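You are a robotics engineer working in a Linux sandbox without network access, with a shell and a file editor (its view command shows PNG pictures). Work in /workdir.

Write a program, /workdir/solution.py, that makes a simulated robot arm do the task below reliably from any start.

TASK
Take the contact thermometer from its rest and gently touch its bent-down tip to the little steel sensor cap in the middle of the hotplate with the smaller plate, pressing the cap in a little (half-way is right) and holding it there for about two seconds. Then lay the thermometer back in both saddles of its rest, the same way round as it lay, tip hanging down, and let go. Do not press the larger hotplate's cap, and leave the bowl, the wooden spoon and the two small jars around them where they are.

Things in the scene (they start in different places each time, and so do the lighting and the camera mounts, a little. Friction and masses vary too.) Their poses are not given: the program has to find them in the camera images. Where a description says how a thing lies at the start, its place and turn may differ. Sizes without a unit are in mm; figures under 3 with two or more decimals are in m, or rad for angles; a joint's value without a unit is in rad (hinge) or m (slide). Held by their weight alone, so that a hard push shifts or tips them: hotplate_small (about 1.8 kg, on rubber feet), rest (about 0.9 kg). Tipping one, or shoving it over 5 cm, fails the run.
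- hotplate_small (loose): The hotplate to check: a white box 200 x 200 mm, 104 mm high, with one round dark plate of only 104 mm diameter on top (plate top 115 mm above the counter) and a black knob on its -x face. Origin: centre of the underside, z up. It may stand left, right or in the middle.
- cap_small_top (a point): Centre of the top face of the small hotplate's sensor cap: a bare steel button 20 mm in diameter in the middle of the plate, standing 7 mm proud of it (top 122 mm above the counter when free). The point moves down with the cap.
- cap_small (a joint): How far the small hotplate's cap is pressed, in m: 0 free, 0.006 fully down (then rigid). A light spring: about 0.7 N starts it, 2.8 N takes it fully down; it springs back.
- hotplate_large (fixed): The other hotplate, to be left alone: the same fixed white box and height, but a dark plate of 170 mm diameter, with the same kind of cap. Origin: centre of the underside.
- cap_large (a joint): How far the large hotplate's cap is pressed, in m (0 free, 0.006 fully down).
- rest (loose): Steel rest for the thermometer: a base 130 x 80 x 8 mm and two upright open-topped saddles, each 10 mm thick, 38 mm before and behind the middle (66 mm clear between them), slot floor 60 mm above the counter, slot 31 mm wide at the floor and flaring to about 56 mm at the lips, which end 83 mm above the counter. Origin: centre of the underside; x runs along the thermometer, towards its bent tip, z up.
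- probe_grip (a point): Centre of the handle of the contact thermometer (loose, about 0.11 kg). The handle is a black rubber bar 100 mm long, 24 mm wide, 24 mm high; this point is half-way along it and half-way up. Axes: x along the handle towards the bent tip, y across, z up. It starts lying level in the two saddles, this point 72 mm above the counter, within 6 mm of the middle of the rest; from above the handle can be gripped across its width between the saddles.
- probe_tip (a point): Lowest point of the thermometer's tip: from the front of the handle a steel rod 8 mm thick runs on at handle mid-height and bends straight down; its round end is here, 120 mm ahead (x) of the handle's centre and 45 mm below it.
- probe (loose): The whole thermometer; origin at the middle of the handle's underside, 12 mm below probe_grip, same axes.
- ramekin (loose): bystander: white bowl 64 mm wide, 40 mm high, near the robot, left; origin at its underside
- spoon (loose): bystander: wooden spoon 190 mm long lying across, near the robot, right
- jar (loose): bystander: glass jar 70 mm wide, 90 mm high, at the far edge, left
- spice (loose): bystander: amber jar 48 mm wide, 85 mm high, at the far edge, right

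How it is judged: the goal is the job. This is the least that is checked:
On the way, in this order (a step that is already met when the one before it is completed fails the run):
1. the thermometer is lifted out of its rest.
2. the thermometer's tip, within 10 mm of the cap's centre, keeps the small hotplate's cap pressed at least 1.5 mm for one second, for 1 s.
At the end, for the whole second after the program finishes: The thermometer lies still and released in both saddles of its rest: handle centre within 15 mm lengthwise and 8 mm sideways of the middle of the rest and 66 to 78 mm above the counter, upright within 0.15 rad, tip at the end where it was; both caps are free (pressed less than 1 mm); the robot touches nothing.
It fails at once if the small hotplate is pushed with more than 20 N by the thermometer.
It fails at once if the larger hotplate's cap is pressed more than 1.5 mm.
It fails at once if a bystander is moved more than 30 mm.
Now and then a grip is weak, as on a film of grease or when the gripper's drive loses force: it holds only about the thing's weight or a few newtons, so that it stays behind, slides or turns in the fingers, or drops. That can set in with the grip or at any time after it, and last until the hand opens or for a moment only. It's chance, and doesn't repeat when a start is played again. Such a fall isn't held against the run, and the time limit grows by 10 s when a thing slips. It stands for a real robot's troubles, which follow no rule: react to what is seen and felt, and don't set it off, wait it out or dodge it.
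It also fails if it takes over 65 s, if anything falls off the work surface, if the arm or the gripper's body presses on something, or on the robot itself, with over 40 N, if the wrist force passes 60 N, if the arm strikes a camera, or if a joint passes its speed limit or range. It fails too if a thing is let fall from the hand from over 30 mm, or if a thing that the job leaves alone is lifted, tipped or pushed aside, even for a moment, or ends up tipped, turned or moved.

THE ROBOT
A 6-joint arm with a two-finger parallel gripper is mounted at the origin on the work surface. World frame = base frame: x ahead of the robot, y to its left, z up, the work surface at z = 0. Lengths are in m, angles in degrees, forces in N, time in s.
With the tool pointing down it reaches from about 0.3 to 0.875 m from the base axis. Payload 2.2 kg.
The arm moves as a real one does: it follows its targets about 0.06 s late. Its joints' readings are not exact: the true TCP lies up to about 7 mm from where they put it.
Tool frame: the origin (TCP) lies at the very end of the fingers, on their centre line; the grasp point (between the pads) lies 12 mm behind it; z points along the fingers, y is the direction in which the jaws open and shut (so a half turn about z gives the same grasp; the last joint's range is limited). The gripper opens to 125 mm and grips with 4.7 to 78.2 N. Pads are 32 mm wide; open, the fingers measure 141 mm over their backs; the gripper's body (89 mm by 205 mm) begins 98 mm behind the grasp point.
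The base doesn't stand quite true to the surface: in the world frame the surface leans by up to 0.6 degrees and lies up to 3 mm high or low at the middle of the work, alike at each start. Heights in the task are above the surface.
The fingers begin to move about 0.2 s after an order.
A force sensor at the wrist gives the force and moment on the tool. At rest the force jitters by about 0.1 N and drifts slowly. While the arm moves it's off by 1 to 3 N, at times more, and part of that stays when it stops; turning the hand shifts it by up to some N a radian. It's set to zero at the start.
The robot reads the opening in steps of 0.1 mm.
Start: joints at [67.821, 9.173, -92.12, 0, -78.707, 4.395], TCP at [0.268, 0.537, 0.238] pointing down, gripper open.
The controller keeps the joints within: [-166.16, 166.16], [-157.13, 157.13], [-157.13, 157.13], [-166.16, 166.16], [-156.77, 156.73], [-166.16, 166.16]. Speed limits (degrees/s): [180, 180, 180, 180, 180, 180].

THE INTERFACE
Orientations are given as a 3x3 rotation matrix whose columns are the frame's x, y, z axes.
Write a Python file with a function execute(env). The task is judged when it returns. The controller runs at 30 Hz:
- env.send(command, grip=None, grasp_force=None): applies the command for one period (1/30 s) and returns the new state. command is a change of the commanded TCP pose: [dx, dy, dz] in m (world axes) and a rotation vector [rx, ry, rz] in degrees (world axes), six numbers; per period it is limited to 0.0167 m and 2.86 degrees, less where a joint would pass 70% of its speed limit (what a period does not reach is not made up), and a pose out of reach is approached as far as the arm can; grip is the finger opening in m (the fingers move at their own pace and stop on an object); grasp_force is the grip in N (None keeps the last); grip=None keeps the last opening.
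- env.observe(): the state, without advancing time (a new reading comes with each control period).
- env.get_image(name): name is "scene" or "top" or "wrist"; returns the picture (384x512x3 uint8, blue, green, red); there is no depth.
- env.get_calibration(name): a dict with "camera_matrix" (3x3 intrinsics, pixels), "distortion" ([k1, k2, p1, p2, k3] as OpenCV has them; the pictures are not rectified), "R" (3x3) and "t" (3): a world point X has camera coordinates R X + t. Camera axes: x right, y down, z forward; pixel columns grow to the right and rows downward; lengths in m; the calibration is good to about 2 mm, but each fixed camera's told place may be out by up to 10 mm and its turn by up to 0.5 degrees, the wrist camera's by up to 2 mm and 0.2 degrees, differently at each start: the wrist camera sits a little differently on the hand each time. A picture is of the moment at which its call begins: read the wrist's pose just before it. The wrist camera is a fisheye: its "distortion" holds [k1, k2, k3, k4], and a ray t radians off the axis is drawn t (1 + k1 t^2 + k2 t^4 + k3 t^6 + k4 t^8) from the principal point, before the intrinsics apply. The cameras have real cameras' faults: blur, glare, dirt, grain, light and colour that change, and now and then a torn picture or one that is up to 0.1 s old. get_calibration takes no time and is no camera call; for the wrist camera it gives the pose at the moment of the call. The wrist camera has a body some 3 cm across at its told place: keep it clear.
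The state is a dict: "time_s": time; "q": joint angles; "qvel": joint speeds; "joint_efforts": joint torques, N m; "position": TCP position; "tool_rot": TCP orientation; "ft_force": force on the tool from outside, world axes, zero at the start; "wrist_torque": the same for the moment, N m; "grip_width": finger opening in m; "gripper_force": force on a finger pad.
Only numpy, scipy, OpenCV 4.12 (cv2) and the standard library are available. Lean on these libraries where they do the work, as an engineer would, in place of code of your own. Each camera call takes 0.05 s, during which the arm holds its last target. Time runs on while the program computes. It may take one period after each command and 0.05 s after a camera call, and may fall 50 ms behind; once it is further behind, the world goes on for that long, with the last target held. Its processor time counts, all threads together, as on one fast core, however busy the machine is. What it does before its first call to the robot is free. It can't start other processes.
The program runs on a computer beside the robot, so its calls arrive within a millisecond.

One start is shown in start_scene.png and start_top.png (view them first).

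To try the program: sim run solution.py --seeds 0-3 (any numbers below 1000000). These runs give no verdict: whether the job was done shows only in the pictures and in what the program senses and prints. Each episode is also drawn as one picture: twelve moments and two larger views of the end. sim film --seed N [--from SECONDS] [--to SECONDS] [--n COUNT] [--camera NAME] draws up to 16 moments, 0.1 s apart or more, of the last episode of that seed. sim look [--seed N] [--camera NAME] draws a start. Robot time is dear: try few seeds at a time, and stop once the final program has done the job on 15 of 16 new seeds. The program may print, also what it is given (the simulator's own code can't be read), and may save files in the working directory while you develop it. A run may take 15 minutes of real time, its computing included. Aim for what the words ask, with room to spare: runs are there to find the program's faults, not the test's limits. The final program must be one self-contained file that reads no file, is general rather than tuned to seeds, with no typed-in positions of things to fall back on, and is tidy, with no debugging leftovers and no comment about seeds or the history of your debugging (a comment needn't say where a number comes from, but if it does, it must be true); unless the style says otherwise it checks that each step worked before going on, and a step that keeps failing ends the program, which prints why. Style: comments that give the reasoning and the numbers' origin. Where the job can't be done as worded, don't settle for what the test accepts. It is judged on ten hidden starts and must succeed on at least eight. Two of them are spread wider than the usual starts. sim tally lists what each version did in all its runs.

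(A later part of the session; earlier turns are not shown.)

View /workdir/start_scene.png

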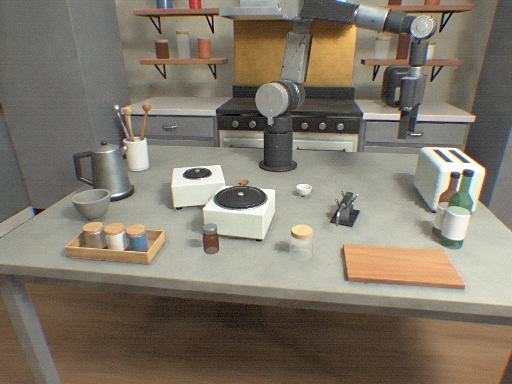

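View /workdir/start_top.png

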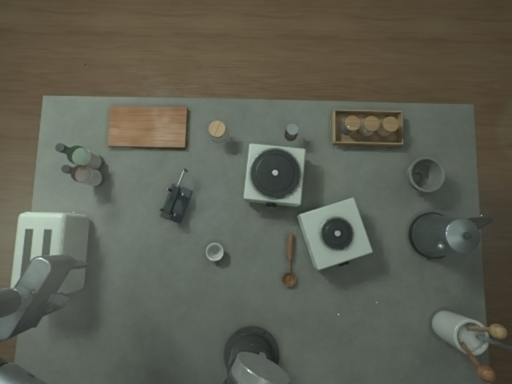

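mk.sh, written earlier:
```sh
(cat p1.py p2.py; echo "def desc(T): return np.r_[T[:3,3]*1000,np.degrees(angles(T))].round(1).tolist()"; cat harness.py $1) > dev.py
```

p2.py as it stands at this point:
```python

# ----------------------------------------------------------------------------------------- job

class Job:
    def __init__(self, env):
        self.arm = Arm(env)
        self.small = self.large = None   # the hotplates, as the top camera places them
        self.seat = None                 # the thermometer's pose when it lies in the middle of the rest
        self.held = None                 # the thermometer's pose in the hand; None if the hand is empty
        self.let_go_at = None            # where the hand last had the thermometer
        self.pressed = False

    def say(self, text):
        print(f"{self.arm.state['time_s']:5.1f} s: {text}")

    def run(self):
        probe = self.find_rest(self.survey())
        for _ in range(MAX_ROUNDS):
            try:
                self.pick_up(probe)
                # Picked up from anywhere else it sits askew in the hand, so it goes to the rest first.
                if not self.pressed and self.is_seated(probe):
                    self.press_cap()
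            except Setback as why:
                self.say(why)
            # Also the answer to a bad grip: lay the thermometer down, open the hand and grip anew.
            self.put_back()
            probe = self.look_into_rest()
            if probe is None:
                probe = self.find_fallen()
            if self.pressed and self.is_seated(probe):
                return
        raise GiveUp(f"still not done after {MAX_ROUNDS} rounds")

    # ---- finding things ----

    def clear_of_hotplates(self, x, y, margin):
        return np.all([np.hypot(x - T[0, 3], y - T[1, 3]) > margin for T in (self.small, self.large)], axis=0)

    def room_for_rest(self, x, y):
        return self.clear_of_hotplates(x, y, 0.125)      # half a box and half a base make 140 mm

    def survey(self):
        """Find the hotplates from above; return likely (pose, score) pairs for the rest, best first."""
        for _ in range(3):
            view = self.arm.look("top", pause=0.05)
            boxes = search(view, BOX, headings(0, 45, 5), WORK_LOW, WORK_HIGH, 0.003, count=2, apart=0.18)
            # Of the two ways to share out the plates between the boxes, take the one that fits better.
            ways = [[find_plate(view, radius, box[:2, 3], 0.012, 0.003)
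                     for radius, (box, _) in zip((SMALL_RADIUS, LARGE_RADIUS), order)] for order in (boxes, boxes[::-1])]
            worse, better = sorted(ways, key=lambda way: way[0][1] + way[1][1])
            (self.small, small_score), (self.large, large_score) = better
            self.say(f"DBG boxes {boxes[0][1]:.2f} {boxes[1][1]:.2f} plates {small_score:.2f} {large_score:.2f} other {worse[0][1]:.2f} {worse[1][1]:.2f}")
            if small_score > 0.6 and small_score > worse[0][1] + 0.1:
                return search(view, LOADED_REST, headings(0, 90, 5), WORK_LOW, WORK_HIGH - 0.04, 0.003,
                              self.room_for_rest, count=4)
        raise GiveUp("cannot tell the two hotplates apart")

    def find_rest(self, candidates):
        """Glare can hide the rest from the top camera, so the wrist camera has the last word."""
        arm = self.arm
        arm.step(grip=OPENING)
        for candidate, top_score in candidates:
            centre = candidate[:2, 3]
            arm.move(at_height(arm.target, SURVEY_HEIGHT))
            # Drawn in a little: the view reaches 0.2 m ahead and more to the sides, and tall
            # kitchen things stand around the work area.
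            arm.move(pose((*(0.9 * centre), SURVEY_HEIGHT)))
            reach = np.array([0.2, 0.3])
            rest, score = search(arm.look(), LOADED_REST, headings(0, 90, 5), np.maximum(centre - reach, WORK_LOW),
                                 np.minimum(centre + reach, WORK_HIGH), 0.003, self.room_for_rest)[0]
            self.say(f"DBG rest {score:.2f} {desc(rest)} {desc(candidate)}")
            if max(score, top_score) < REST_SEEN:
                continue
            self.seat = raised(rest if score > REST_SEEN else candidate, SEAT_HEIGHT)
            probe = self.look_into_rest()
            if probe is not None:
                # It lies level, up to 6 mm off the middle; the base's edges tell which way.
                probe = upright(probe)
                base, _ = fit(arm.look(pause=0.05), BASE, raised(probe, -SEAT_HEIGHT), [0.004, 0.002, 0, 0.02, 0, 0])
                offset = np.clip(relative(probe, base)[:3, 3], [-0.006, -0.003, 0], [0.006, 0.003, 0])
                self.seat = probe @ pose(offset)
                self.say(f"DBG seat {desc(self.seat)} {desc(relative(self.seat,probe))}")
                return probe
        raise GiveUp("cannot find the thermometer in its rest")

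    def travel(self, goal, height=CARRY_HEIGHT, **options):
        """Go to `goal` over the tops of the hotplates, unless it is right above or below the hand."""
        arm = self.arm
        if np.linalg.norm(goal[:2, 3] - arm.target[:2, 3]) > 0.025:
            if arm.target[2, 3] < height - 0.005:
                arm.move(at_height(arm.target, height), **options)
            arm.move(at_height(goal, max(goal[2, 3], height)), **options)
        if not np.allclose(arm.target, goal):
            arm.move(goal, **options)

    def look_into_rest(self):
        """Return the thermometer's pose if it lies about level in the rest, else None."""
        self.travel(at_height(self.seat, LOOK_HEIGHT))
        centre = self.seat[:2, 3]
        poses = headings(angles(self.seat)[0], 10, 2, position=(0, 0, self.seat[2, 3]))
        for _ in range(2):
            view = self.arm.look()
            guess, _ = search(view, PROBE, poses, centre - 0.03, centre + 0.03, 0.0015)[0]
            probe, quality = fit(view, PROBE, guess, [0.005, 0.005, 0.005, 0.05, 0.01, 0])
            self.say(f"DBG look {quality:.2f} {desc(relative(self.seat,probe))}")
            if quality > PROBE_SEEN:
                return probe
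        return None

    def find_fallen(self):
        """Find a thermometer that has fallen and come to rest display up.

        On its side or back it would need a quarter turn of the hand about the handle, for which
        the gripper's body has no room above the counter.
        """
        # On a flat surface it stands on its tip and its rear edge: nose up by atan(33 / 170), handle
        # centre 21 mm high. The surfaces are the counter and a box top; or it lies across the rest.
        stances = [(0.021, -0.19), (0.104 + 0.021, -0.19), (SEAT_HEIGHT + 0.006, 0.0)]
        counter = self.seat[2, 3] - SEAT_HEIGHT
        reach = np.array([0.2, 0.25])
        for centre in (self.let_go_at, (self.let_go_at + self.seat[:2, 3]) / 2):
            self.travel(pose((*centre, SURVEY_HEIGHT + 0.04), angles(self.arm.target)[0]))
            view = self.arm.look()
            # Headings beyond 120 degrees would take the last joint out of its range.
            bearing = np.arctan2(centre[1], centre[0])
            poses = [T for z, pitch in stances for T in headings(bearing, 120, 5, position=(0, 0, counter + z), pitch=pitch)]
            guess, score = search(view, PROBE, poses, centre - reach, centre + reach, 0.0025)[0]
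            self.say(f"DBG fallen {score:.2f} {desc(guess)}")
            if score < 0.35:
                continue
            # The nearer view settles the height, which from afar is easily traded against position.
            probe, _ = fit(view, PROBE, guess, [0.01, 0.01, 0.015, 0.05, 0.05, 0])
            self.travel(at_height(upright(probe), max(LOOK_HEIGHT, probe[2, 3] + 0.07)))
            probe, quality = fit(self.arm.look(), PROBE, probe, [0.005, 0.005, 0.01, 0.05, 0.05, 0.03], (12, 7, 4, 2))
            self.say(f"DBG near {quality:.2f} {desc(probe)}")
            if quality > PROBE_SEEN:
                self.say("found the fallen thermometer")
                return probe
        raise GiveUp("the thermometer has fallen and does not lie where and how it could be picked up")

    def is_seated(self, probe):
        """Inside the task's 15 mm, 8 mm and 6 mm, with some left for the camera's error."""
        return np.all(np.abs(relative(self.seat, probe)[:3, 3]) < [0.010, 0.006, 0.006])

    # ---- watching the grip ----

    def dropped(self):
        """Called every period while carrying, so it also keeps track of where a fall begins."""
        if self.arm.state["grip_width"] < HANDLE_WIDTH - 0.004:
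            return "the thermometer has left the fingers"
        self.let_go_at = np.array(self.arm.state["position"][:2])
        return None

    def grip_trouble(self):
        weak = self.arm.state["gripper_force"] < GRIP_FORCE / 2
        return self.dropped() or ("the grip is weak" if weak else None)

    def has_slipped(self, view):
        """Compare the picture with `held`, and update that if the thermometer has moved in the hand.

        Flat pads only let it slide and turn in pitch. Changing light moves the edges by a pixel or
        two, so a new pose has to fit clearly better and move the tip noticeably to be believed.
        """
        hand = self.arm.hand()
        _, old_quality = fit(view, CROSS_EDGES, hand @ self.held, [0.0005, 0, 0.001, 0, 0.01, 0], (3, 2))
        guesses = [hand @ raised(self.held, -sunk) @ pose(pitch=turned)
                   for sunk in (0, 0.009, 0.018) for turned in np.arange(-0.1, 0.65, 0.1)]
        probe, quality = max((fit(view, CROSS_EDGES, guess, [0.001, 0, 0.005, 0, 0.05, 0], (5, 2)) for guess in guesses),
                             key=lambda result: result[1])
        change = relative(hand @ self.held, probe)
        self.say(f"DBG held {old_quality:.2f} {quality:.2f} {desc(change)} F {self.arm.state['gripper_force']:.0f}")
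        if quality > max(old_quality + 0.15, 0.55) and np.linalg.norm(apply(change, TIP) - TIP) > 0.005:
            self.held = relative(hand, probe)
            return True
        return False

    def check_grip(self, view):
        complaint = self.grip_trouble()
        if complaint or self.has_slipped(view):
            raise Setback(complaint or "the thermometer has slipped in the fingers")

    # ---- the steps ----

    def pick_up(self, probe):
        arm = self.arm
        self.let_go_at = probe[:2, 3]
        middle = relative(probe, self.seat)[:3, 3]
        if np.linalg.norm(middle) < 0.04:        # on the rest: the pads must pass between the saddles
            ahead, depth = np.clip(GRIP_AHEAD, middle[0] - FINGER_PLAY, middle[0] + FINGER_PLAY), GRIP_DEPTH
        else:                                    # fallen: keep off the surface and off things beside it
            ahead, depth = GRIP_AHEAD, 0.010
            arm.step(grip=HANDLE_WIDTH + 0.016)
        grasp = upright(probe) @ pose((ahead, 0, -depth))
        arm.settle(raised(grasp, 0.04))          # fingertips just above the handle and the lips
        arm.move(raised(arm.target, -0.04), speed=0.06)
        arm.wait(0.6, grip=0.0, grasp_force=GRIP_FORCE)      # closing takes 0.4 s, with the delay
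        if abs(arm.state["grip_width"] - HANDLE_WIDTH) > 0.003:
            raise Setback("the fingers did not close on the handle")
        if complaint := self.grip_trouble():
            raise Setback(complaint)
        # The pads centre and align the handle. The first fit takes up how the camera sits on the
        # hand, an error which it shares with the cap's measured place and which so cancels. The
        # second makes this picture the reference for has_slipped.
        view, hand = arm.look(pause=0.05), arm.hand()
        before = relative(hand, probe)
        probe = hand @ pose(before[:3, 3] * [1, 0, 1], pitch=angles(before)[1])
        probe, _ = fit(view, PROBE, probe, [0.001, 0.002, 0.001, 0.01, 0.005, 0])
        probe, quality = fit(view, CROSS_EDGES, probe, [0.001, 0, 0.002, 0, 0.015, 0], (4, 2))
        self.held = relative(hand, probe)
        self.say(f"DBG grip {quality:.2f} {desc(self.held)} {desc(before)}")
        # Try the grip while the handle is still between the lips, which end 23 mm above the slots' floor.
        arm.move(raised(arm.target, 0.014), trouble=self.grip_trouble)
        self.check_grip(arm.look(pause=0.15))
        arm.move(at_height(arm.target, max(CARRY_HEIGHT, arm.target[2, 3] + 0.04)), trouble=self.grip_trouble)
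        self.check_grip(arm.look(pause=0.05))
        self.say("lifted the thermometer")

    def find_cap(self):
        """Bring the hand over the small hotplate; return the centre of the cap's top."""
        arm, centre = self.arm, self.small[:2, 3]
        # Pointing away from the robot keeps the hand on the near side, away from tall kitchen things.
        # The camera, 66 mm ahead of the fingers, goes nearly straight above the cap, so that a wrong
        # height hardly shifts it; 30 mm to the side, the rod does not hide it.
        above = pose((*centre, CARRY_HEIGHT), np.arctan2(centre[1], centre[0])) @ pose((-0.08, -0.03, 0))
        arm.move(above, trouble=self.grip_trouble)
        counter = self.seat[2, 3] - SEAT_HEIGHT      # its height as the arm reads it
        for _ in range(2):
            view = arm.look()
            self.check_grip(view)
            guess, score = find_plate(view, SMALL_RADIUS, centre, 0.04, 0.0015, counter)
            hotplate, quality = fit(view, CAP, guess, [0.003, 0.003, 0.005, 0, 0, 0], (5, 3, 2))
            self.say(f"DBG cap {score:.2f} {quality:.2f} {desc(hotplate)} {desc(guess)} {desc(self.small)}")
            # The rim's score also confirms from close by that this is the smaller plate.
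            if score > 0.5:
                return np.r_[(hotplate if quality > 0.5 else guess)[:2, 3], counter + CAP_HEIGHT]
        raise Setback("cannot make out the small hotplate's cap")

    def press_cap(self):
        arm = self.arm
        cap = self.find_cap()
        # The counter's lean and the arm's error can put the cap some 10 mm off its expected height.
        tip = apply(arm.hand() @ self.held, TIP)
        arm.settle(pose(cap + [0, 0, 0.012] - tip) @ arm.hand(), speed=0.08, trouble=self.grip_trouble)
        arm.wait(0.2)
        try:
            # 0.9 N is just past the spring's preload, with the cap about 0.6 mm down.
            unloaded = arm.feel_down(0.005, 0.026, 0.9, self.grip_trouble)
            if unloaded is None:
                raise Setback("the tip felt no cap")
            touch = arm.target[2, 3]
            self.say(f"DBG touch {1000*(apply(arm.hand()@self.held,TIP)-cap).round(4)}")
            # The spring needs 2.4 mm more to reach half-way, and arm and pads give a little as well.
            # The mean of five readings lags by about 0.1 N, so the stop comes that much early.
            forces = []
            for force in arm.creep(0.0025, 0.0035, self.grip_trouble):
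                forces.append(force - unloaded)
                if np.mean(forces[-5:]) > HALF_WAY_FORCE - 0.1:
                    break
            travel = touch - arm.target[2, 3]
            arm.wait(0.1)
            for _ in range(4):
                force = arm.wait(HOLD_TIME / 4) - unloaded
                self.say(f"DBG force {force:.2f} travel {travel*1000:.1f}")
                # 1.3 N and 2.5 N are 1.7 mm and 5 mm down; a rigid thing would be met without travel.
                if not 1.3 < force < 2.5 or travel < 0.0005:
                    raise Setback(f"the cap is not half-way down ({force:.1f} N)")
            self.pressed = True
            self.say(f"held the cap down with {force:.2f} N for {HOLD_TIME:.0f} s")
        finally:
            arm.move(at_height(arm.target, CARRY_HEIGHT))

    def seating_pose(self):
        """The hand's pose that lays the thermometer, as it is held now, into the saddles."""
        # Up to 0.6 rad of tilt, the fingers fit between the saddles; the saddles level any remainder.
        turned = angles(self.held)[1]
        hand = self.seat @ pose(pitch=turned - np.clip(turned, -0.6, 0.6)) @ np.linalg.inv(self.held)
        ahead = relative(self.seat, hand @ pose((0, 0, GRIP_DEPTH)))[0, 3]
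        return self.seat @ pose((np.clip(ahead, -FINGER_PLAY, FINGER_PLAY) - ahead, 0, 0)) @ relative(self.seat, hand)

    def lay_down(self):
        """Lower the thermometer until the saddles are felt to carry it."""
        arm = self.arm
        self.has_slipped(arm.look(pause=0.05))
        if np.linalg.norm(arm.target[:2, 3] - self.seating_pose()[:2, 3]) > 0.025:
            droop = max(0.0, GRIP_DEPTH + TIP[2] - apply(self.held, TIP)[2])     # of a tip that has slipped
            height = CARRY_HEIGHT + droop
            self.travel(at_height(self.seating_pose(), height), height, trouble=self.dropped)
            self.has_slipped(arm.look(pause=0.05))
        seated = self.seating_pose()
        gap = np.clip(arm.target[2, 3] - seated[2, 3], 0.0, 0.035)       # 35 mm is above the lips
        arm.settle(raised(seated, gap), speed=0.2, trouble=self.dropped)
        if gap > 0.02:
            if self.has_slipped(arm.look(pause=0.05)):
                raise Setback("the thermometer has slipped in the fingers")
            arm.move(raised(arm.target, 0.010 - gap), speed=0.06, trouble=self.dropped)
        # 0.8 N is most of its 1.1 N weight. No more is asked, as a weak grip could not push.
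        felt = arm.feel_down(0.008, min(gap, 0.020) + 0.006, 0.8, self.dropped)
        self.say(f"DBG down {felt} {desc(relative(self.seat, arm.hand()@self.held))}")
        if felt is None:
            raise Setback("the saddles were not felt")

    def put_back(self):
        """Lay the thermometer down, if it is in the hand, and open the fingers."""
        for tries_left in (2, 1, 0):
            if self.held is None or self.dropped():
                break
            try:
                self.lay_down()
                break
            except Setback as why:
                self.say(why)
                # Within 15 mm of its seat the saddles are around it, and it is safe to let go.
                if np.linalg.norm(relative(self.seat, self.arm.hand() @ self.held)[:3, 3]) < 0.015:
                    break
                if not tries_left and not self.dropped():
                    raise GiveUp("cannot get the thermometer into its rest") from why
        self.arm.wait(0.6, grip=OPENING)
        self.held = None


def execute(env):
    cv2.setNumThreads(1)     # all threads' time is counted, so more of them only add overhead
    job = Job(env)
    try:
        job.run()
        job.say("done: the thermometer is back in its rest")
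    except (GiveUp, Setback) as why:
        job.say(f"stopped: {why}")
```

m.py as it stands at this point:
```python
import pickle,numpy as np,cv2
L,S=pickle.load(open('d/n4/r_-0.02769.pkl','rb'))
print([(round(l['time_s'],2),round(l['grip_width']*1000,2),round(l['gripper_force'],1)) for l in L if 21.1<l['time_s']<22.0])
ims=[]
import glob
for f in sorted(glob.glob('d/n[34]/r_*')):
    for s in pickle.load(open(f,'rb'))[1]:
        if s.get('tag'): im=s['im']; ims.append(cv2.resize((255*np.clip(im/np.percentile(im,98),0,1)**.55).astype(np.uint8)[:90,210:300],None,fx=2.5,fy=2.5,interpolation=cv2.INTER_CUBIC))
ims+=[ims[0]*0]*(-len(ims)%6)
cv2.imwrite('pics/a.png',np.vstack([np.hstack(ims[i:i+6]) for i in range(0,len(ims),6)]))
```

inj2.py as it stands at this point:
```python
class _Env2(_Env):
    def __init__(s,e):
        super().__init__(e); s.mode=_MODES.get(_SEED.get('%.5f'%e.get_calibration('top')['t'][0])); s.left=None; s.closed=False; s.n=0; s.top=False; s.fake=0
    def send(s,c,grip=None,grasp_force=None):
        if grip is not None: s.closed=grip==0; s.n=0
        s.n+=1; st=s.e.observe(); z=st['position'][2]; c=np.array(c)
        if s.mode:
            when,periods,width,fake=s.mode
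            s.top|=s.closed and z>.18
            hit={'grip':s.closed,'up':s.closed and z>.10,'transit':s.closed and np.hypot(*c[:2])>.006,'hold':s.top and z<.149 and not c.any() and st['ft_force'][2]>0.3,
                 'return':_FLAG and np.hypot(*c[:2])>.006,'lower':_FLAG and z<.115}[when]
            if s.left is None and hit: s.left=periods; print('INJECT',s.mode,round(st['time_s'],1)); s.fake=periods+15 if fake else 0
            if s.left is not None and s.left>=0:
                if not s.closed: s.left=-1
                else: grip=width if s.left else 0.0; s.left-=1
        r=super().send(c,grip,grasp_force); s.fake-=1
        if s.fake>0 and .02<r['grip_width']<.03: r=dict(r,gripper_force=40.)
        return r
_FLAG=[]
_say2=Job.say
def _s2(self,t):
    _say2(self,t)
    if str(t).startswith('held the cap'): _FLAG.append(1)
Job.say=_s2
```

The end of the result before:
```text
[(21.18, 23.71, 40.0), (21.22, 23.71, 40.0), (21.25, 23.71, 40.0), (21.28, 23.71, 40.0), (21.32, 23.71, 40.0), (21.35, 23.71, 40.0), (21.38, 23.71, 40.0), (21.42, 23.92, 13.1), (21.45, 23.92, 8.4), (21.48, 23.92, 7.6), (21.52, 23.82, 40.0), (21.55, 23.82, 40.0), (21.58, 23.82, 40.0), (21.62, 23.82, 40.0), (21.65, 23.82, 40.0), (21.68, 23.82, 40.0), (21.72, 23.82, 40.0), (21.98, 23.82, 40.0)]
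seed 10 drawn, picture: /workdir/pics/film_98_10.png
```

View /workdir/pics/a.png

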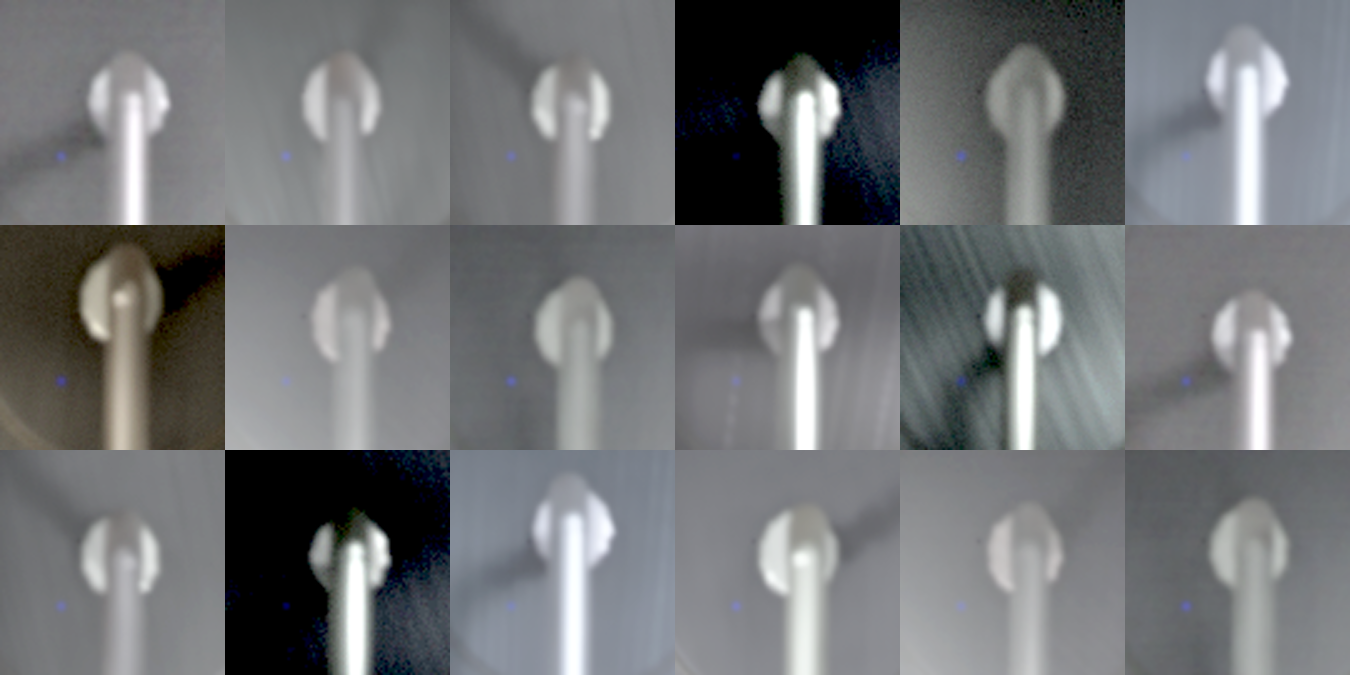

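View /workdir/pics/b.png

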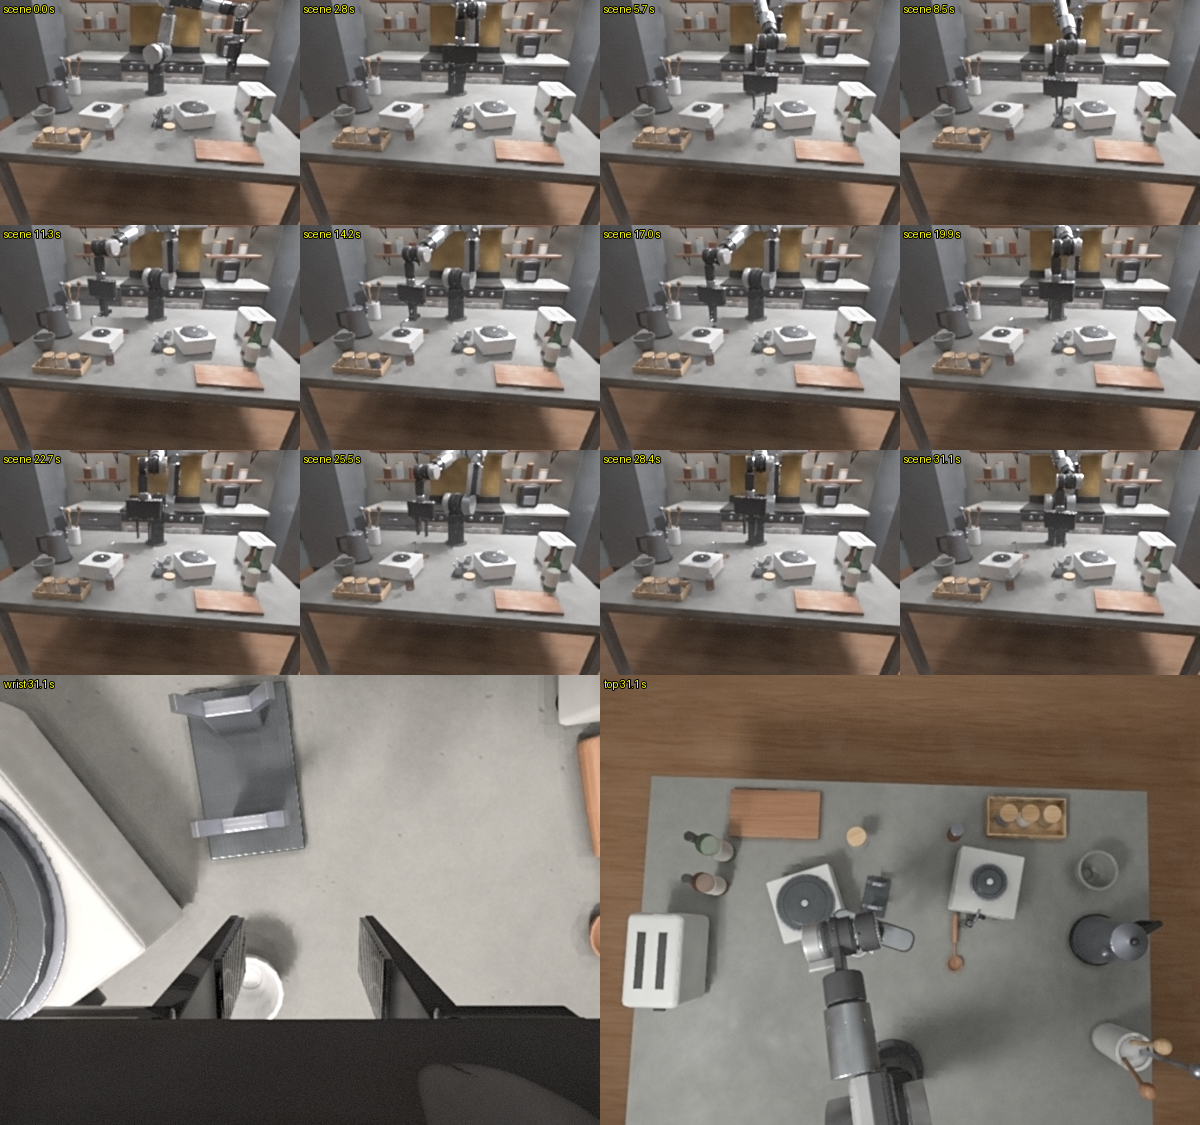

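```bash
cd /workdir; python3 - <<'E'
s=open('p2.py').read()
def rep(a,b):
    global s
    assert s.count(a)==1,a
    s=s.replace(a,b)
a=s.index("            ways = [["); b=s.index("                return search(view, LOADED_REST")
s=s[:a]+'''            scores = np.array([[find_plate(view, radius, box[:2, 3], 0.012, 0.003)[1]
                                for radius in (SMALL_RADIUS, LARGE_RADIUS)] for box, _ in boxes])
            smallness = scores[:, 0] - scores[:, 1]      # usually about +0.6 and -0.6
            small = smallness.argmax()
            self.say(f"DBG boxes {scores.round(2).tolist()}")
            if scores[small, 0] > 0.6 and np.ptp(smallness) > 0.4:
                self.small, self.large = boxes[small][0], boxes[1 - small][0]
'''+s[b:]
rep("            # Of the two ways to share out the plates between the boxes, take the one that fits better.\n","")
a=s.index("    def find_cap"); b=s.index("        counter = self.seat[2, 3] - SEAT_HEIGHT      # its")
s=s[:a]+'''    def cap_viewpoint(self):
        """The hand's pose for measuring the cap, with the heading that the press will have.

        The handle goes over the box's corner nearest the robot. That is away from tall kitchen things,
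        and the top reaches 141 mm from the cap there, so it can catch a thermometer that falls.
        The camera, 66 mm ahead of the fingers, goes nearly straight above the cap, so that a wrong
        height hardly shifts it; 30 mm to the side, the rod does not hide it.
        """
        x, y = self.small[:2, 3]
        bearing = np.arctan2(y, x)
        heading = bearing + (angles(self.small)[0] - bearing) % (np.pi / 2) - np.pi / 4
        return pose((x, y, CARRY_HEIGHT), heading) @ pose((-0.08, -0.03, 0))

    def find_cap(self):
        """Bring the hand over the small hotplate; return the centre of the cap's top."""
        arm, centre = self.arm, self.small[:2, 3]
        arm.move(self.cap_viewpoint(), trouble=self.grip_trouble)
'''+s[b:]
rep('''            arm.move(at_height(arm.target, CARRY_HEIGHT))

''','''            # Straight off the cap, then to where the rod's bend shows against the white box again.
            arm.move(raised(arm.target, 0.015))
            arm.move(self.cap_viewpoint())

''')
rep("[0, 0, 0.012] - tip","[0, 0, 0.015] - tip")
rep("arm.feel_down(0.005, 0.026,","arm.feel_down(0.006, 0.028,")
rep("# The counter's lean and the arm's error can put the cap some 10 mm off its expected height.","# Lean of the counter, error of the arm and an unseen slip can add up to some 10 mm in height.")
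rep("if quality > max(old_quality + 0.15, 0.55) and np","believable = quality > max(old_quality + 0.15, self.held_quality - 0.15)\n        if believable and np")
rep('''two, so a new pose has to fit clearly better and move the tip noticeably to be believed.''','''two, and over a dark plate the bend is lost among other edges. So a new pose has to fit
        clearly better than the old, nearly as well as at the grasp, and move the tip noticeably.''')
rep("probe, quality = fit(view, CROSS_EDGES, probe, [0.001, 0, 0.002","probe, self.held_quality = fit(view, CROSS_EDGES, probe, [0.001, 0, 0.002")
rep('DBG grip {quality:.2f}','DBG grip {self.held_quality:.2f}')
rep("        self.let_go_at = None ","        self.held_quality = 0.0          # how well that pose fitted the picture at the grasp\n        self.let_go_at = None ")
rep("stances = [(0.021, -0.19), (0.104 + 0.021, -0.19), (SEAT_HEIGHT + 0.006, 0.0)]","stances = [(0.021, -0.19), (0.104 + 0.021, -0.3), (SEAT_HEIGHT + 0.006, 0.0)]")
rep('''        # centre 21 mm high. The surfaces are the counter and a box top; or it lies across the rest.''','''        # centre 21 mm high. On a hotplate the plate lifts the tip further. Or it lies across the rest.''')
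open('p2.py','w').write(s)
E
cat >> inj2.py <<'E'
_press=Job.press_cap
def _p(self):
    e=self.arm.env; k=_SEED.get('%.5f'%e.get_calibration('top')['t'][0])
    if k in _LAY:
        x,y,yaw=_LAY.pop(k); a=self.arm; T=pose((x,y,CARRY_HEIGHT),yaw); a.move(T); a.move(at_height(T,.04),trouble=self.dropped); a.wait(.8,grip=.04); a.move(T); a.wait(.6,grip=0.); raise Setback('INJECT laid on counter')
    _press(self)
Job.press_cap=_p
E
echo "_MODES={k:('hold',8,.027,0) for k in (8,9,10,11)}; _LAY={12:(.38,-.05,.5),13:(.36,.1,-.6)}" > modes.py
sed -i "s/and not c.any() and st\['ft_force'\]\[2\]>0.3/and z>.13 and not c.any() and st['ft_force'][2]>0.1/" inj2.py
sh mk.sh "hook.py keys.py modes.py inj2.py"; sim run dev.py --seeds 8-13 > o2.txt; grep -vE "drawn|printed|DBG (force|boxes|rest|seat|cap)" o2.txt | cut -c1-140
python3 -c "
import cv2,numpy as np,re
F=re.findall(r'picture: (\S+)',open('o2.txt').read());I=[cv2.resize(cv2.imread(f)[675:],None,fx=.8,fy=.8) for f in F]
cv2.imwrite('pics/a.png',np.vstack([np.hstack(I[i:i+2]) for i in (0,2,4)]))"
```

View /workdir/pics/a.png

```text
seed 8: ran (33.1 s, 1.67 s of it while the program computed)
  peaks (forces smoothed over 0.04 s; joint_speed as a share of its limit): {'wrist_N': 2.99, 'joint_speed': 0.33}
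    key -0.02769
      4.4 s: DBG look 0.87 [-1.2, -2.1, -4.6, -0.5, 0.1, 0.0]
      7.3 s: DBG grip 0.95 [-7.7, -0.4, 16.5, 0.1, -0.3, 0.0] [-8.4, -0.1, 16.4, -0.0, 0.0, 0.1]
      7.9 s: DBG held 0.95 0.95 [-0.4, -0.0, -1.6, -0.0, -1.2, 0.0] F 40
      9.1 s: DBG held 0.96 0.96 [-0.4, -0.0, -1.9, -0.0, -1.4, 0.0] F 40
      9.1 s: lifted the thermometer
     10.7 s: DBG held 0.95 0.95 [-0.3, 0.0, -1.4, -0.0, -0.5, -0.0] F 40
     15.5 s: DBG touch [ 0.1 -0.   0.1]
    INJECT ('hold', 8, 0.027, 0) 16.3
     17.8 s: the cap is not half-way down (1.0 N)
     20.4 s: DBG look 0.25 [32.3, 20.0, -7.0, 11.1, -0.1, 0.0]
     20.9 s: DBG look 0.28 [32.5, 19.6, -7.0, 11.6, -0.1, 0.0]
     22.9 s: DBG fallen 0.55 [521.8, -97.5, 16.4, -96.0, -10.9, 0.0]
     26.9 s: DBG near 0.32 [519.0, -86.8, 63.7, -95.6, -9.5, -0.2]
     29.1 s: DBG fallen 0.40 [419.6, 259.2, 16.4, -63.3, -10.9, 0.0]
     31.6 s: DBG near 0.18 [430.1, 256.4, 25.3, -66.2, -6.8, 0.6]
     31.6 s: stopped: the thermometer has fallen and does not lie where and how it could be picked up
seed 9: ran (57.38 s, 2.66 s of it while the program computed)
  peaks (forces smoothed over 0.04 s; joint_speed as a share of its limit): {'wrist_N': 8.21, 'joint_speed': 0.45}
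    key 0.02152
      5.0 s: DBG look 0.81 [0.6, -1.1, -2.7, 1.0, 0.1, -0.0]
      7.8 s: the grip is weak
      9.4 s: DBG look 0.81 [3.9, -0.4, -0.1, 0.1, -0.2, 0.0]
     12.2 s: DBG grip 0.86 [-5.4, -1.6, 16.2, 0.0, -0.6, -0.0] [-5.6, -0.5, 16.3, -0.0, -0.1, 0.1]
     12.8 s: DBG held 0.84 0.87 [-0.1, -0.0, -0.3, -0.0, -0.2, -0.0] F 40
     13.9 s: DBG held 0.84 0.87 [0.0, 0.0, 0.1, -0.0, 0.1, 0.0] F 40
     13.9 s: lifted the thermometer
     15.9 s: DBG held 0.87 0.89 [-0.0, 0.0, 0.0, 0.0, 1.8, 0.0] F 40
     20.5 s: DBG touch [ 0.  -0.1  0.7]
    INJECT ('hold', 8, 0.027, 0) 21.4
     23.4 s: the cap is not half-way down (1.1 N)
     26.4 s: DBG look 0.26 [7.3, -21.3, -4.1, -0.7, 0.1, 0.0]
     26.8 s: DBG look 0.24 [23.7, -11.4, 6.4, -10.4, 0.0, 0.0]
     29.2 s: DBG fallen 0.42 [465.8, -139.0, 75.3, 56.1, 0.0, 0.0]
     32.3 s: DBG near 0.26 [464.2, -139.8, 93.2, 56.8, -3.8, 0.3]
     34.0 s: DBG fallen 0.55 [461.0, -106.9, 18.3, 53.2, -10.9, 0.0]
     36.2 s: DBG near 0.64 [461.3, -102.2, 16.7, 53.1, -3.5, -0.2]
     36.2 s: found the fallen thermometer
     39.1 s: DBG grip 0.34 [-6.8, -1.3, 11.3, 0.0, -4.2, -0.0] [-8.1, -0.1, 9.8, -0.1, -3.5, -0.1]
     39.7 s: DBG held 0.31 0.34 [-0.0, 0.0, -10.3, 0.0, -5.7, -0.0] F 40
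     41.0 s: DBG held 0.42 0.48 [0.2, -0.0, -3.5, 0.0, -3.2, -0.0] F 40
     41.0 s: lifted the thermometer
     41.3 s: DBG held 0.38 0.47 [0.2, -0.0, -3.0, -0.0, -2.8, -0.0] F 40
     43.4 s: DBG held 0.30 0.38 [-0.0, 0.0, -1.4, 0.0, 1.3, 0.0] F 40
     44.7 s: DBG held 0.33 0.44 [-1.3, -0.0, -0.5, -0.0, 13.9, -0.0] F 40
     45.9 s: DBG down 3.6904625662283337 [-0.0, 0.0, 10.7, 0.0, 0.0, -0.2]
     47.4 s: DBG look 0.48 [-3.6, -0.1, 3.6, -0.2, -0.4, -0.0]
     47.9 s: DBG look 0.49 [-3.1, 0.0, 4.7, -0.3, -0.4, -0.0]
     49.2 s: DBG fallen 0.37 [344.6, -118.6, 75.3, -9.5, 0.0, 0.0]
     51.9 s: DBG near 0.17 [340.2, -128.2, 81.6, -7.9, 0.5, -0.1]
     54.1 s: DBG fallen 0.38 [521.7, 49.6, 75.3, -19.4, 0.0, 0.0]
     55.9 s: DBG near 0.51 [525.4, 53.6, 74.1, -24.2, -2.6, -0.3]
     55.9 s: stopped: the thermometer has fallen and does not lie where and how it could be picked up
seed 10: ran (40.97 s, 1.3 s of it while the program computed)
  peaks (forces smoothed over 0.04 s; joint_speed as a share of its limit): {'wrist_N': 3.91, 'joint_speed': 0.25}
    key -0.01921
      4.8 s: DBG look 0.90 [1.9, -3.8, -6.4, 1.7, -0.2, 0.0]
      7.8 s: DBG grip 0.93 [-7.6, 0.2, 17.0, 0.2, -0.9, 0.0] [-8.2, -0.2, 16.5, -0.0, 0.0, 0.1]
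      8.4 s: DBG held 0.94 0.94 [-0.2, -0.0, -0.6, 0.0, -1.0, -0.0] F 40
      9.6 s: DBG held 0.96 0.96 [-0.2, -0.0, -1.7, 0.0, -1.2, -0.0] F 40
      9.6 s: lifted the thermometer
     11.2 s: the grip is weak
     11.2 s: DBG held 0.96 0.96 [-0.3, -0.0, -4.2, 0.0, -0.6, -0.0] F 40
     12.9 s: DBG held 0.96 0.96 [-0.1, 0.0, -3.2, 0.0, 0.0, 0.0] F 40
     14.3 s: DBG held 0.95 0.95 [-0.3, -0.0, -4.2, -0.0, -0.8, -0.0] F 40
     16.2 s: DBG down -1.3214138459143878 [0.1, 0.3, 4.0, 0.0, -0.0, -0.1]
    INJECT ('hold', 8, 0.027, 0) 17.6
     17.9 s: DBG look 0.88 [-0.2, 0.9, 0.3, -0.0, -0.2, 0.0]
     20.6 s: DBG grip 0.93 [-8.4, 0.1, 17.1, 0.2, -0.7, -0.0] [-8.5, 0.1, 16.4, -0.0, -0.1, 0.2]
     21.2 s: DBG held 0.94 0.94 [-0.1, 0.0, -0.3, 0.0, -0.2, 0.0] F 40
     22.3 s: DBG held 0.96 0.96 [-0.1, -0.0, -0.2, -0.0, -0.1, -0.0] F 40
     22.3 s: lifted the thermometer
     24.2 s: DBG held 0.96 0.96 [-0.4, 0.0, -2.1, 0.0, -1.0, -0.0] F 40
     28.5 s: DBG touch [ 0.1 -0.2  2. ]
     31.4 s: held the cap down with 1.92 N for 2 s
     32.5 s: DBG held 0.96 0.96 [-0.4, 0.0, -2.1, -0.0, -1.0, 0.0] F 40
     34.2 s: DBG held 0.96 0.96 [-0.1, 0.0, -0.1, 0.0, 0.0, 0.0] F 40
     35.6 s: DBG held 0.95 0.95 [-0.4, 0.0, -2.0, 0.0, -1.3, 0.0] F 40
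     37.9 s: DBG down -1.0956591896214354 [0.2, 0.2, 1.4, 0.0, -0.0, -0.1]
     39.5 s: DBG look 0.90 [-0.2, 0.9, 0.6, -0.0, -0.2, -0.0]
     39.5 s: done: the thermometer is back in its rest
seed 11: ran (31.84 s, 1.51 s of it while the program computed)
  peaks (forces smoothed over 0.04 s; joint_speed as a share of its limit): {'wrist_N': 3.27, 'joint_speed': 0.41}
    key 0.02158
      4.2 s: DBG look 0.87 [0.0, -1.2, -5.8, 0.8, -0.0, 0.0]
      7.2 s: DBG grip 0.93 [-7.7, -1.3, 15.4, 0.1, -0.4, 0.0] [-8.2, -0.4, 16.5, -0.0, 0.0, 0.1]
      7.8 s: DBG held 0.95 0.95 [-0.4, -0.0, -1.7, 0.0, -1.5, -0.0] F 40
      8.9 s: DBG held 0.96 0.96 [-0.4, -0.0, -2.0, -0.0, -1.7, 0.0] F 40
      8.9 s: lifted the thermometer
     10.9 s: DBG held 0.86 0.89 [-0.1, -0.0, -0.4, -0.0, -1.0, -0.0] F 40
     15.4 s: DBG touch [ 0.1 -0.1 -0.2]
    INJECT ('hold', 8, 0.027, 0) 16.1
     17.6 s: the cap is not half-way down (1.1 N)
     20.6 s: DBG look 0.28 [35.6, 5.9, 2.6, 5.1, 0.0, 0.0]
     21.0 s: DBG look 0.25 [35.8, 7.3, 1.8, 2.7, 0.0, 0.0]
     23.5 s: DBG fallen 0.55 [615.6, -61.2, 119.2, -55.1, -17.2, 0.0]
     26.1 s: DBG near 0.23 [610.4, -71.0, 133.8, -51.1, -21.2, -0.9]
     27.8 s: DBG fallen 0.39 [538.5, 365.8, 15.2, -97.4, -10.9, 0.0]
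     30.4 s: DBG near 0.15 [526.4, 353.6, 18.1, -90.9, -9.3, -0.9]
     30.4 s: stopped: the thermometer has fallen and does not lie where and how it could be picked up
seed 12: ran (55.28 s, 1.86 s of it while the program computed)
  peaks (forces smoothed over 0.04 s; joint_speed as a share of its limit): {'wrist_N': 5.12, 'joint_speed': 0.37}
    key 0.00039
      4.4 s: DBG look 0.74 [0.9, -6.0, -3.6, 3.0, -0.3, -0.0]
      7.4 s: DBG grip 0.88 [-8.0, -2.2, 18.9, 0.5, 0.0, 0.0] [-8.3, -0.5, 16.4, -0.0, 0.0, 0.1]
      7.9 s: DBG held 0.89 0.90 [-0.0, -0.0, -0.9, 0.0, -0.2, 0.0] F 40
      9.1 s: DBG held 0.90 0.90 [0.3, -0.0, -0.1, 0.0, 0.3, -0.0] F 40
      9.1 s: lifted the thermometer
     13.8 s: INJECT laid on counter
     16.3 s: DBG look 0.32 [16.9, -17.4, 3.2, 6.4, -0.4, -0.0]
     16.7 s: DBG look 0.38 [0.8, 22.0, -2.2, -1.8, 0.1, -0.0]
     18.9 s: DBG fallen 0.86 [373.8, -52.8, 17.4, 27.4, -10.9, 0.0]
     20.6 s: DBG near 0.86 [372.8, -53.4, 19.0, 26.7, -11.6, -0.1]
     20.6 s: found the fallen thermometer
     23.6 s: DBG grip 0.65 [-8.8, -0.9, 10.6, -0.2, -11.0, 0.0] [-8.5, -0.1, 9.7, -0.1, -11.6, 0.1]
     24.2 s: DBG held 0.80 0.87 [0.1, -0.0, -0.4, 0.0, 1.4, 0.0] F 40
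     25.5 s: DBG held 0.75 0.86 [0.8, 0.0, 3.6, 0.0, 3.5, 0.0] F 40
     25.5 s: lifted the thermometer
     25.8 s: DBG held 0.75 0.85 [1.0, 0.0, 3.4, 0.0, 4.0, -0.0] F 40
     27.2 s: DBG held 0.75 0.86 [0.3, -0.0, 0.5, 0.0, 1.6, -0.0] F 40
     28.5 s: DBG held 0.75 0.90 [0.6, 0.0, 1.9, -0.0, 3.0, -0.0] F 40
     30.9 s: DBG down -0.7050333641055707 [-0.3, 0.1, 1.1, 0.1, -0.0, -0.1]
     32.4 s: DBG look 0.81 [-0.7, 0.5, -0.3, 0.0, -0.3, 0.0]
     35.1 s: DBG grip 0.90 [-8.3, -2.0, 18.6, 0.5, -0.4, -0.0] [-8.5, -0.3, 16.3, -0.0, -0.2, 0.1]
     35.7 s: DBG held 0.90 0.91 [-0.3, 0.0, -0.6, 0.0, -0.3, 0.0] F 40
     36.9 s: DBG held 0.87 0.87 [-0.3, 0.0, -0.7, -0.0, -0.6, 0.0] F 40
     36.9 s: lifted the thermometer
     38.8 s: DBG held 0.80 0.89 [0.2, 0.0, 0.5, -0.0, 1.4, -0.0] F 40
     42.9 s: DBG touch [ 0.1 -0.2  2.7]
     45.8 s: held the cap down with 1.73 N for 2 s
     46.9 s: DBG held 0.65 0.69 [0.4, -0.0, 2.4, 0.0, 2.1, 0.0] F 40
     48.6 s: DBG held 0.86 0.90 [0.1, 0.0, 0.1, 0.0, 0.6, 0.0] F 40
     50.0 s: DBG held 0.78 0.83 [0.2, 0.0, 2.2, -0.0, 0.5, 0.0] F 40
     52.2 s: DBG down -0.5415360655735918 [0.2, 0.3, 2.2, 0.0, -0.0, -0.1]
     53.8 s: DBG look 0.76 [-0.3, 1.7, 0.0, -0.4, -0.4, -0.0]
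     53.8 s: done: the thermometer is back in its rest
seed 13: ran (62.53 s, 1.82 s of it while the program computed)
  peaks (forces smoothed over 0.04 s; joint_speed as a share of its limit): {'wrist_N': 4.95, 'joint_speed': 0.47}
    key 0.01892
      5.0 s: DBG look 0.94 [0.9, 0.1, -3.6, -0.6, -0.2, 0.0]
      7.9 s: the grip is weak
      9.5 s: DBG look 0.94 [1.0, -2.1, 0.4, 0.6, -0.3, -0.0]
     12.2 s: DBG grip 0.94 [-8.4, -1.7, 15.0, 0.1, -0.9, -0.0] [-8.5, -0.4, 16.3, 0.0, -0.3, 0.1]
     12.8 s: DBG held 0.94 0.94 [-0.6, 0.0, -2.2, -0.0, -2.0, -0.0] F 40
     13.9 s: DBG held 0.92 0.95 [-0.5, 0.0, -2.4, -0.0, -2.1, 0.0] F 40
     13.9 s: lifted the thermometer
     18.7 s: INJECT laid on counter
     21.4 s: DBG look 0.20 [-16.1, -21.1, 0.0, -4.9, -0.0, 0.0]
     21.9 s: DBG look 0.20 [-15.8, -21.2, 0.6, -5.0, 0.0, 0.0]
     24.0 s: DBG fallen 0.84 [354.0, 101.7, 17.4, -34.6, -10.9, -0.0]
     26.1 s: DBG near 0.89 [351.9, 100.0, 18.6, -33.4, -11.2, 0.1]
     26.1 s: found the fallen thermometer
     29.0 s: DBG grip 0.81 [-8.4, -2.2, 9.7, 0.1, -10.6, -0.0] [-8.6, -0.3, 9.6, -0.0, -11.2, 0.2]
     29.6 s: DBG held 0.90 0.90 [0.2, -0.0, 0.7, -0.0, 0.6, -0.0] F 40
     30.9 s: DBG held 0.61 0.62 [-1.6, 0.0, -2.7, -0.0, 3.4, 0.0] F 40
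     30.9 s: lifted the thermometer
     31.2 s: DBG held 0.61 0.62 [-1.5, 0.0, -2.6, -0.0, 3.4, -0.0] F 40
     32.8 s: DBG held 0.92 0.93 [0.2, 0.0, -0.6, -0.0, 0.1, 0.0] F 40
     34.1 s: DBG held 0.92 0.92 [-0.1, 0.0, -1.8, -0.0, -0.8, 0.0] F 40
     36.5 s: DBG down -1.033654465253937 [-0.2, 0.1, 1.2, 0.0, -0.0, -0.1]
     38.0 s: DBG look 0.93 [-0.5, 0.5, -0.1, 0.0, -0.4, 0.0]
     40.7 s: DBG grip 0.94 [-8.4, -1.7, 15.3, 0.3, -1.0, -0.0] [-8.6, -0.3, 16.2, -0.0, -0.4, 0.1]
     41.3 s: DBG held 0.94 0.94 [-0.4, 0.0, -2.2, -0.0, -1.7, 0.0] F 40
     42.5 s: DBG held 0.94 0.94 [-0.5, 0.0, -2.6, -0.0, -2.1, -0.0] F 40
     42.5 s: lifted the thermometer
     44.9 s: DBG held 0.94 0.94 [-0.3, 0.0, 0.8, 0.0, 0.4, -0.0] F 40
     49.2 s: DBG touch [ 0.  -0.2  1.3]
     52.2 s: held the cap down with 1.86 N for 2 s
     53.2 s: DBG held 0.95 0.95 [-0.3, -0.0, 0.9, -0.0, 0.4, 0.0] F 40
     55.5 s: DBG held 0.94 0.94 [-0.5, 0.0, -2.8, 0.0, -2.2, 0.0] F 40
     56.9 s: DBG held 0.94 0.94 [-0.5, 0.0, -2.4, -0.0, -1.9, 0.0] F 40
     59.4 s: DBG down -0.8864564582447412 [0.2, 0.2, -0.3, 0.0, -0.0, -0.1]
     61.0 s: DBG look 0.92 [-0.1, -0.1, 0.1, 0.3, -0.4, 0.0]
     61.0 s: done: the thermometer is back in its rest
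6 run
```

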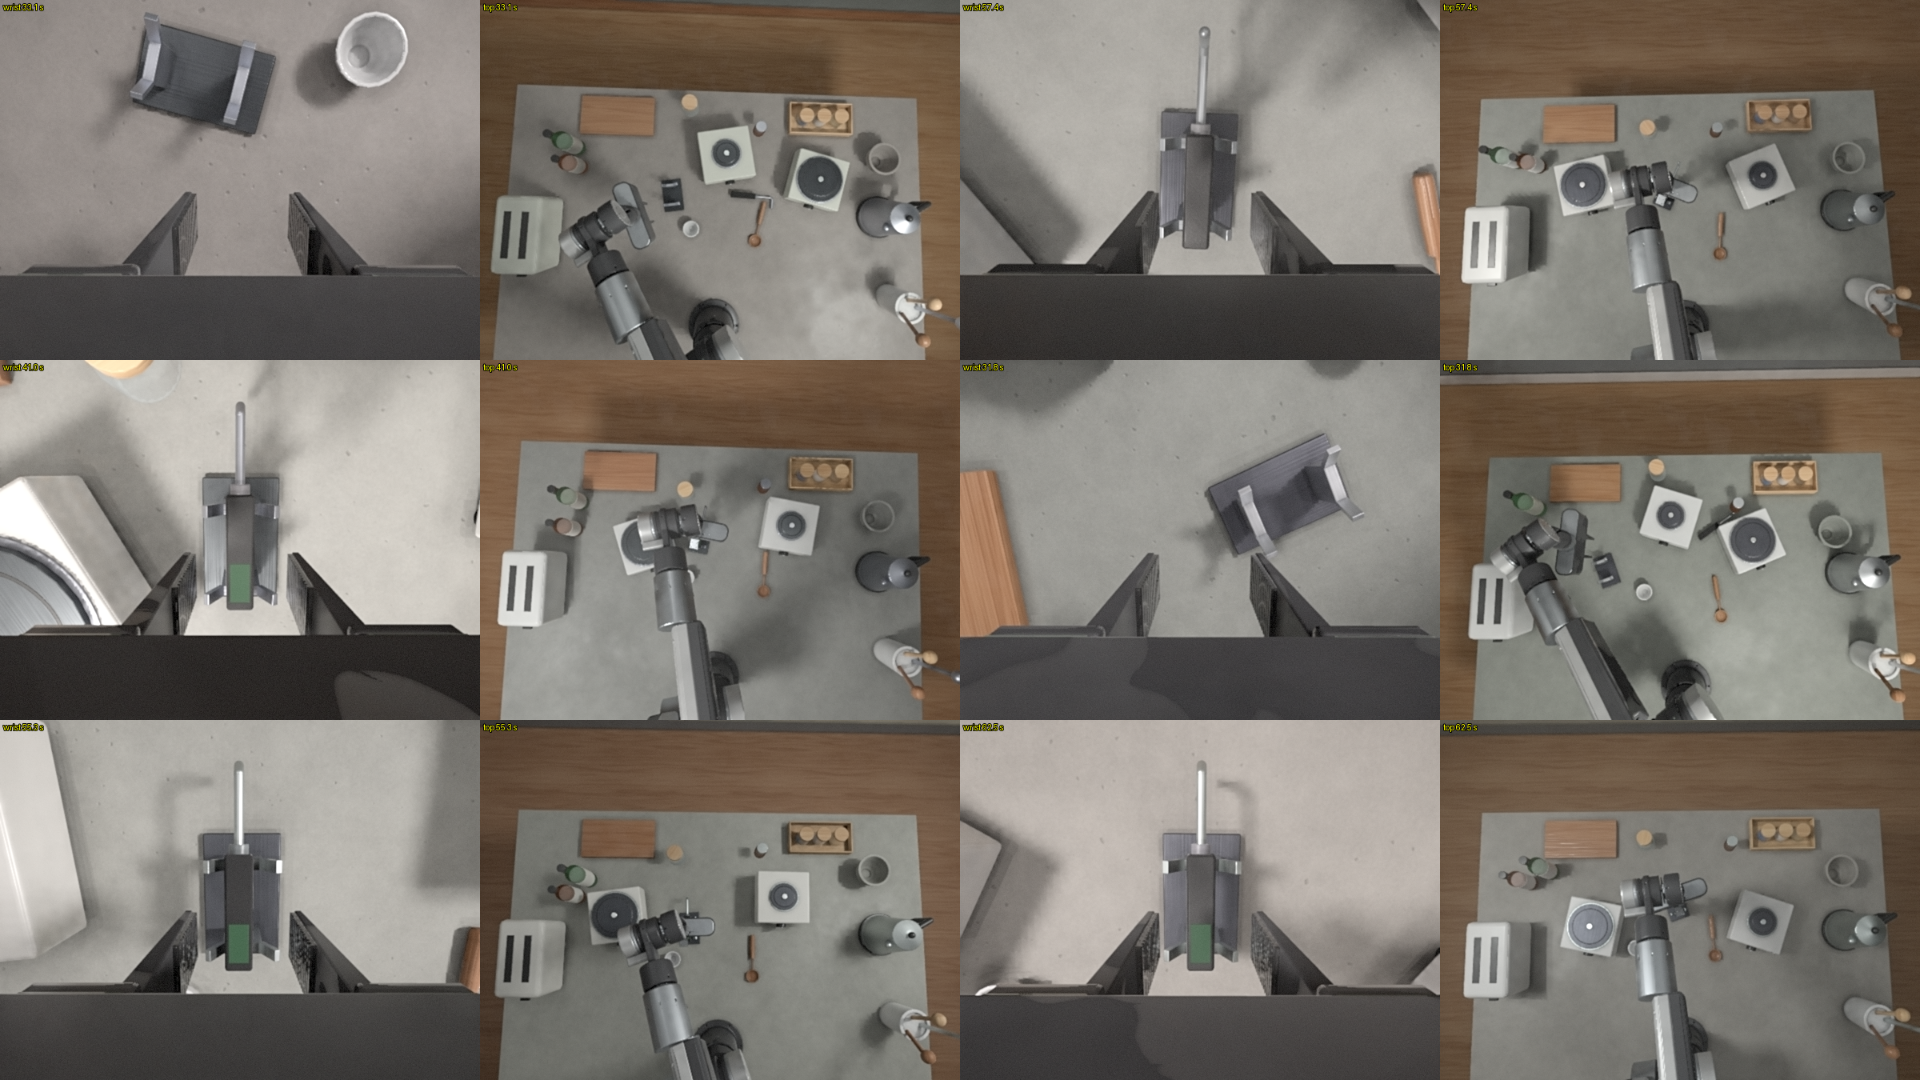

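```bash
cd /workdir; mkdir -p d/n5; mv d/r_*.pkl d/n5/; cp $(sim film --seed 8 --from 16.3 --to 18.6 --n 12 --camera wrist | awk '{print $NF}') pics/a.png
```

View /workdir/pics/a.png

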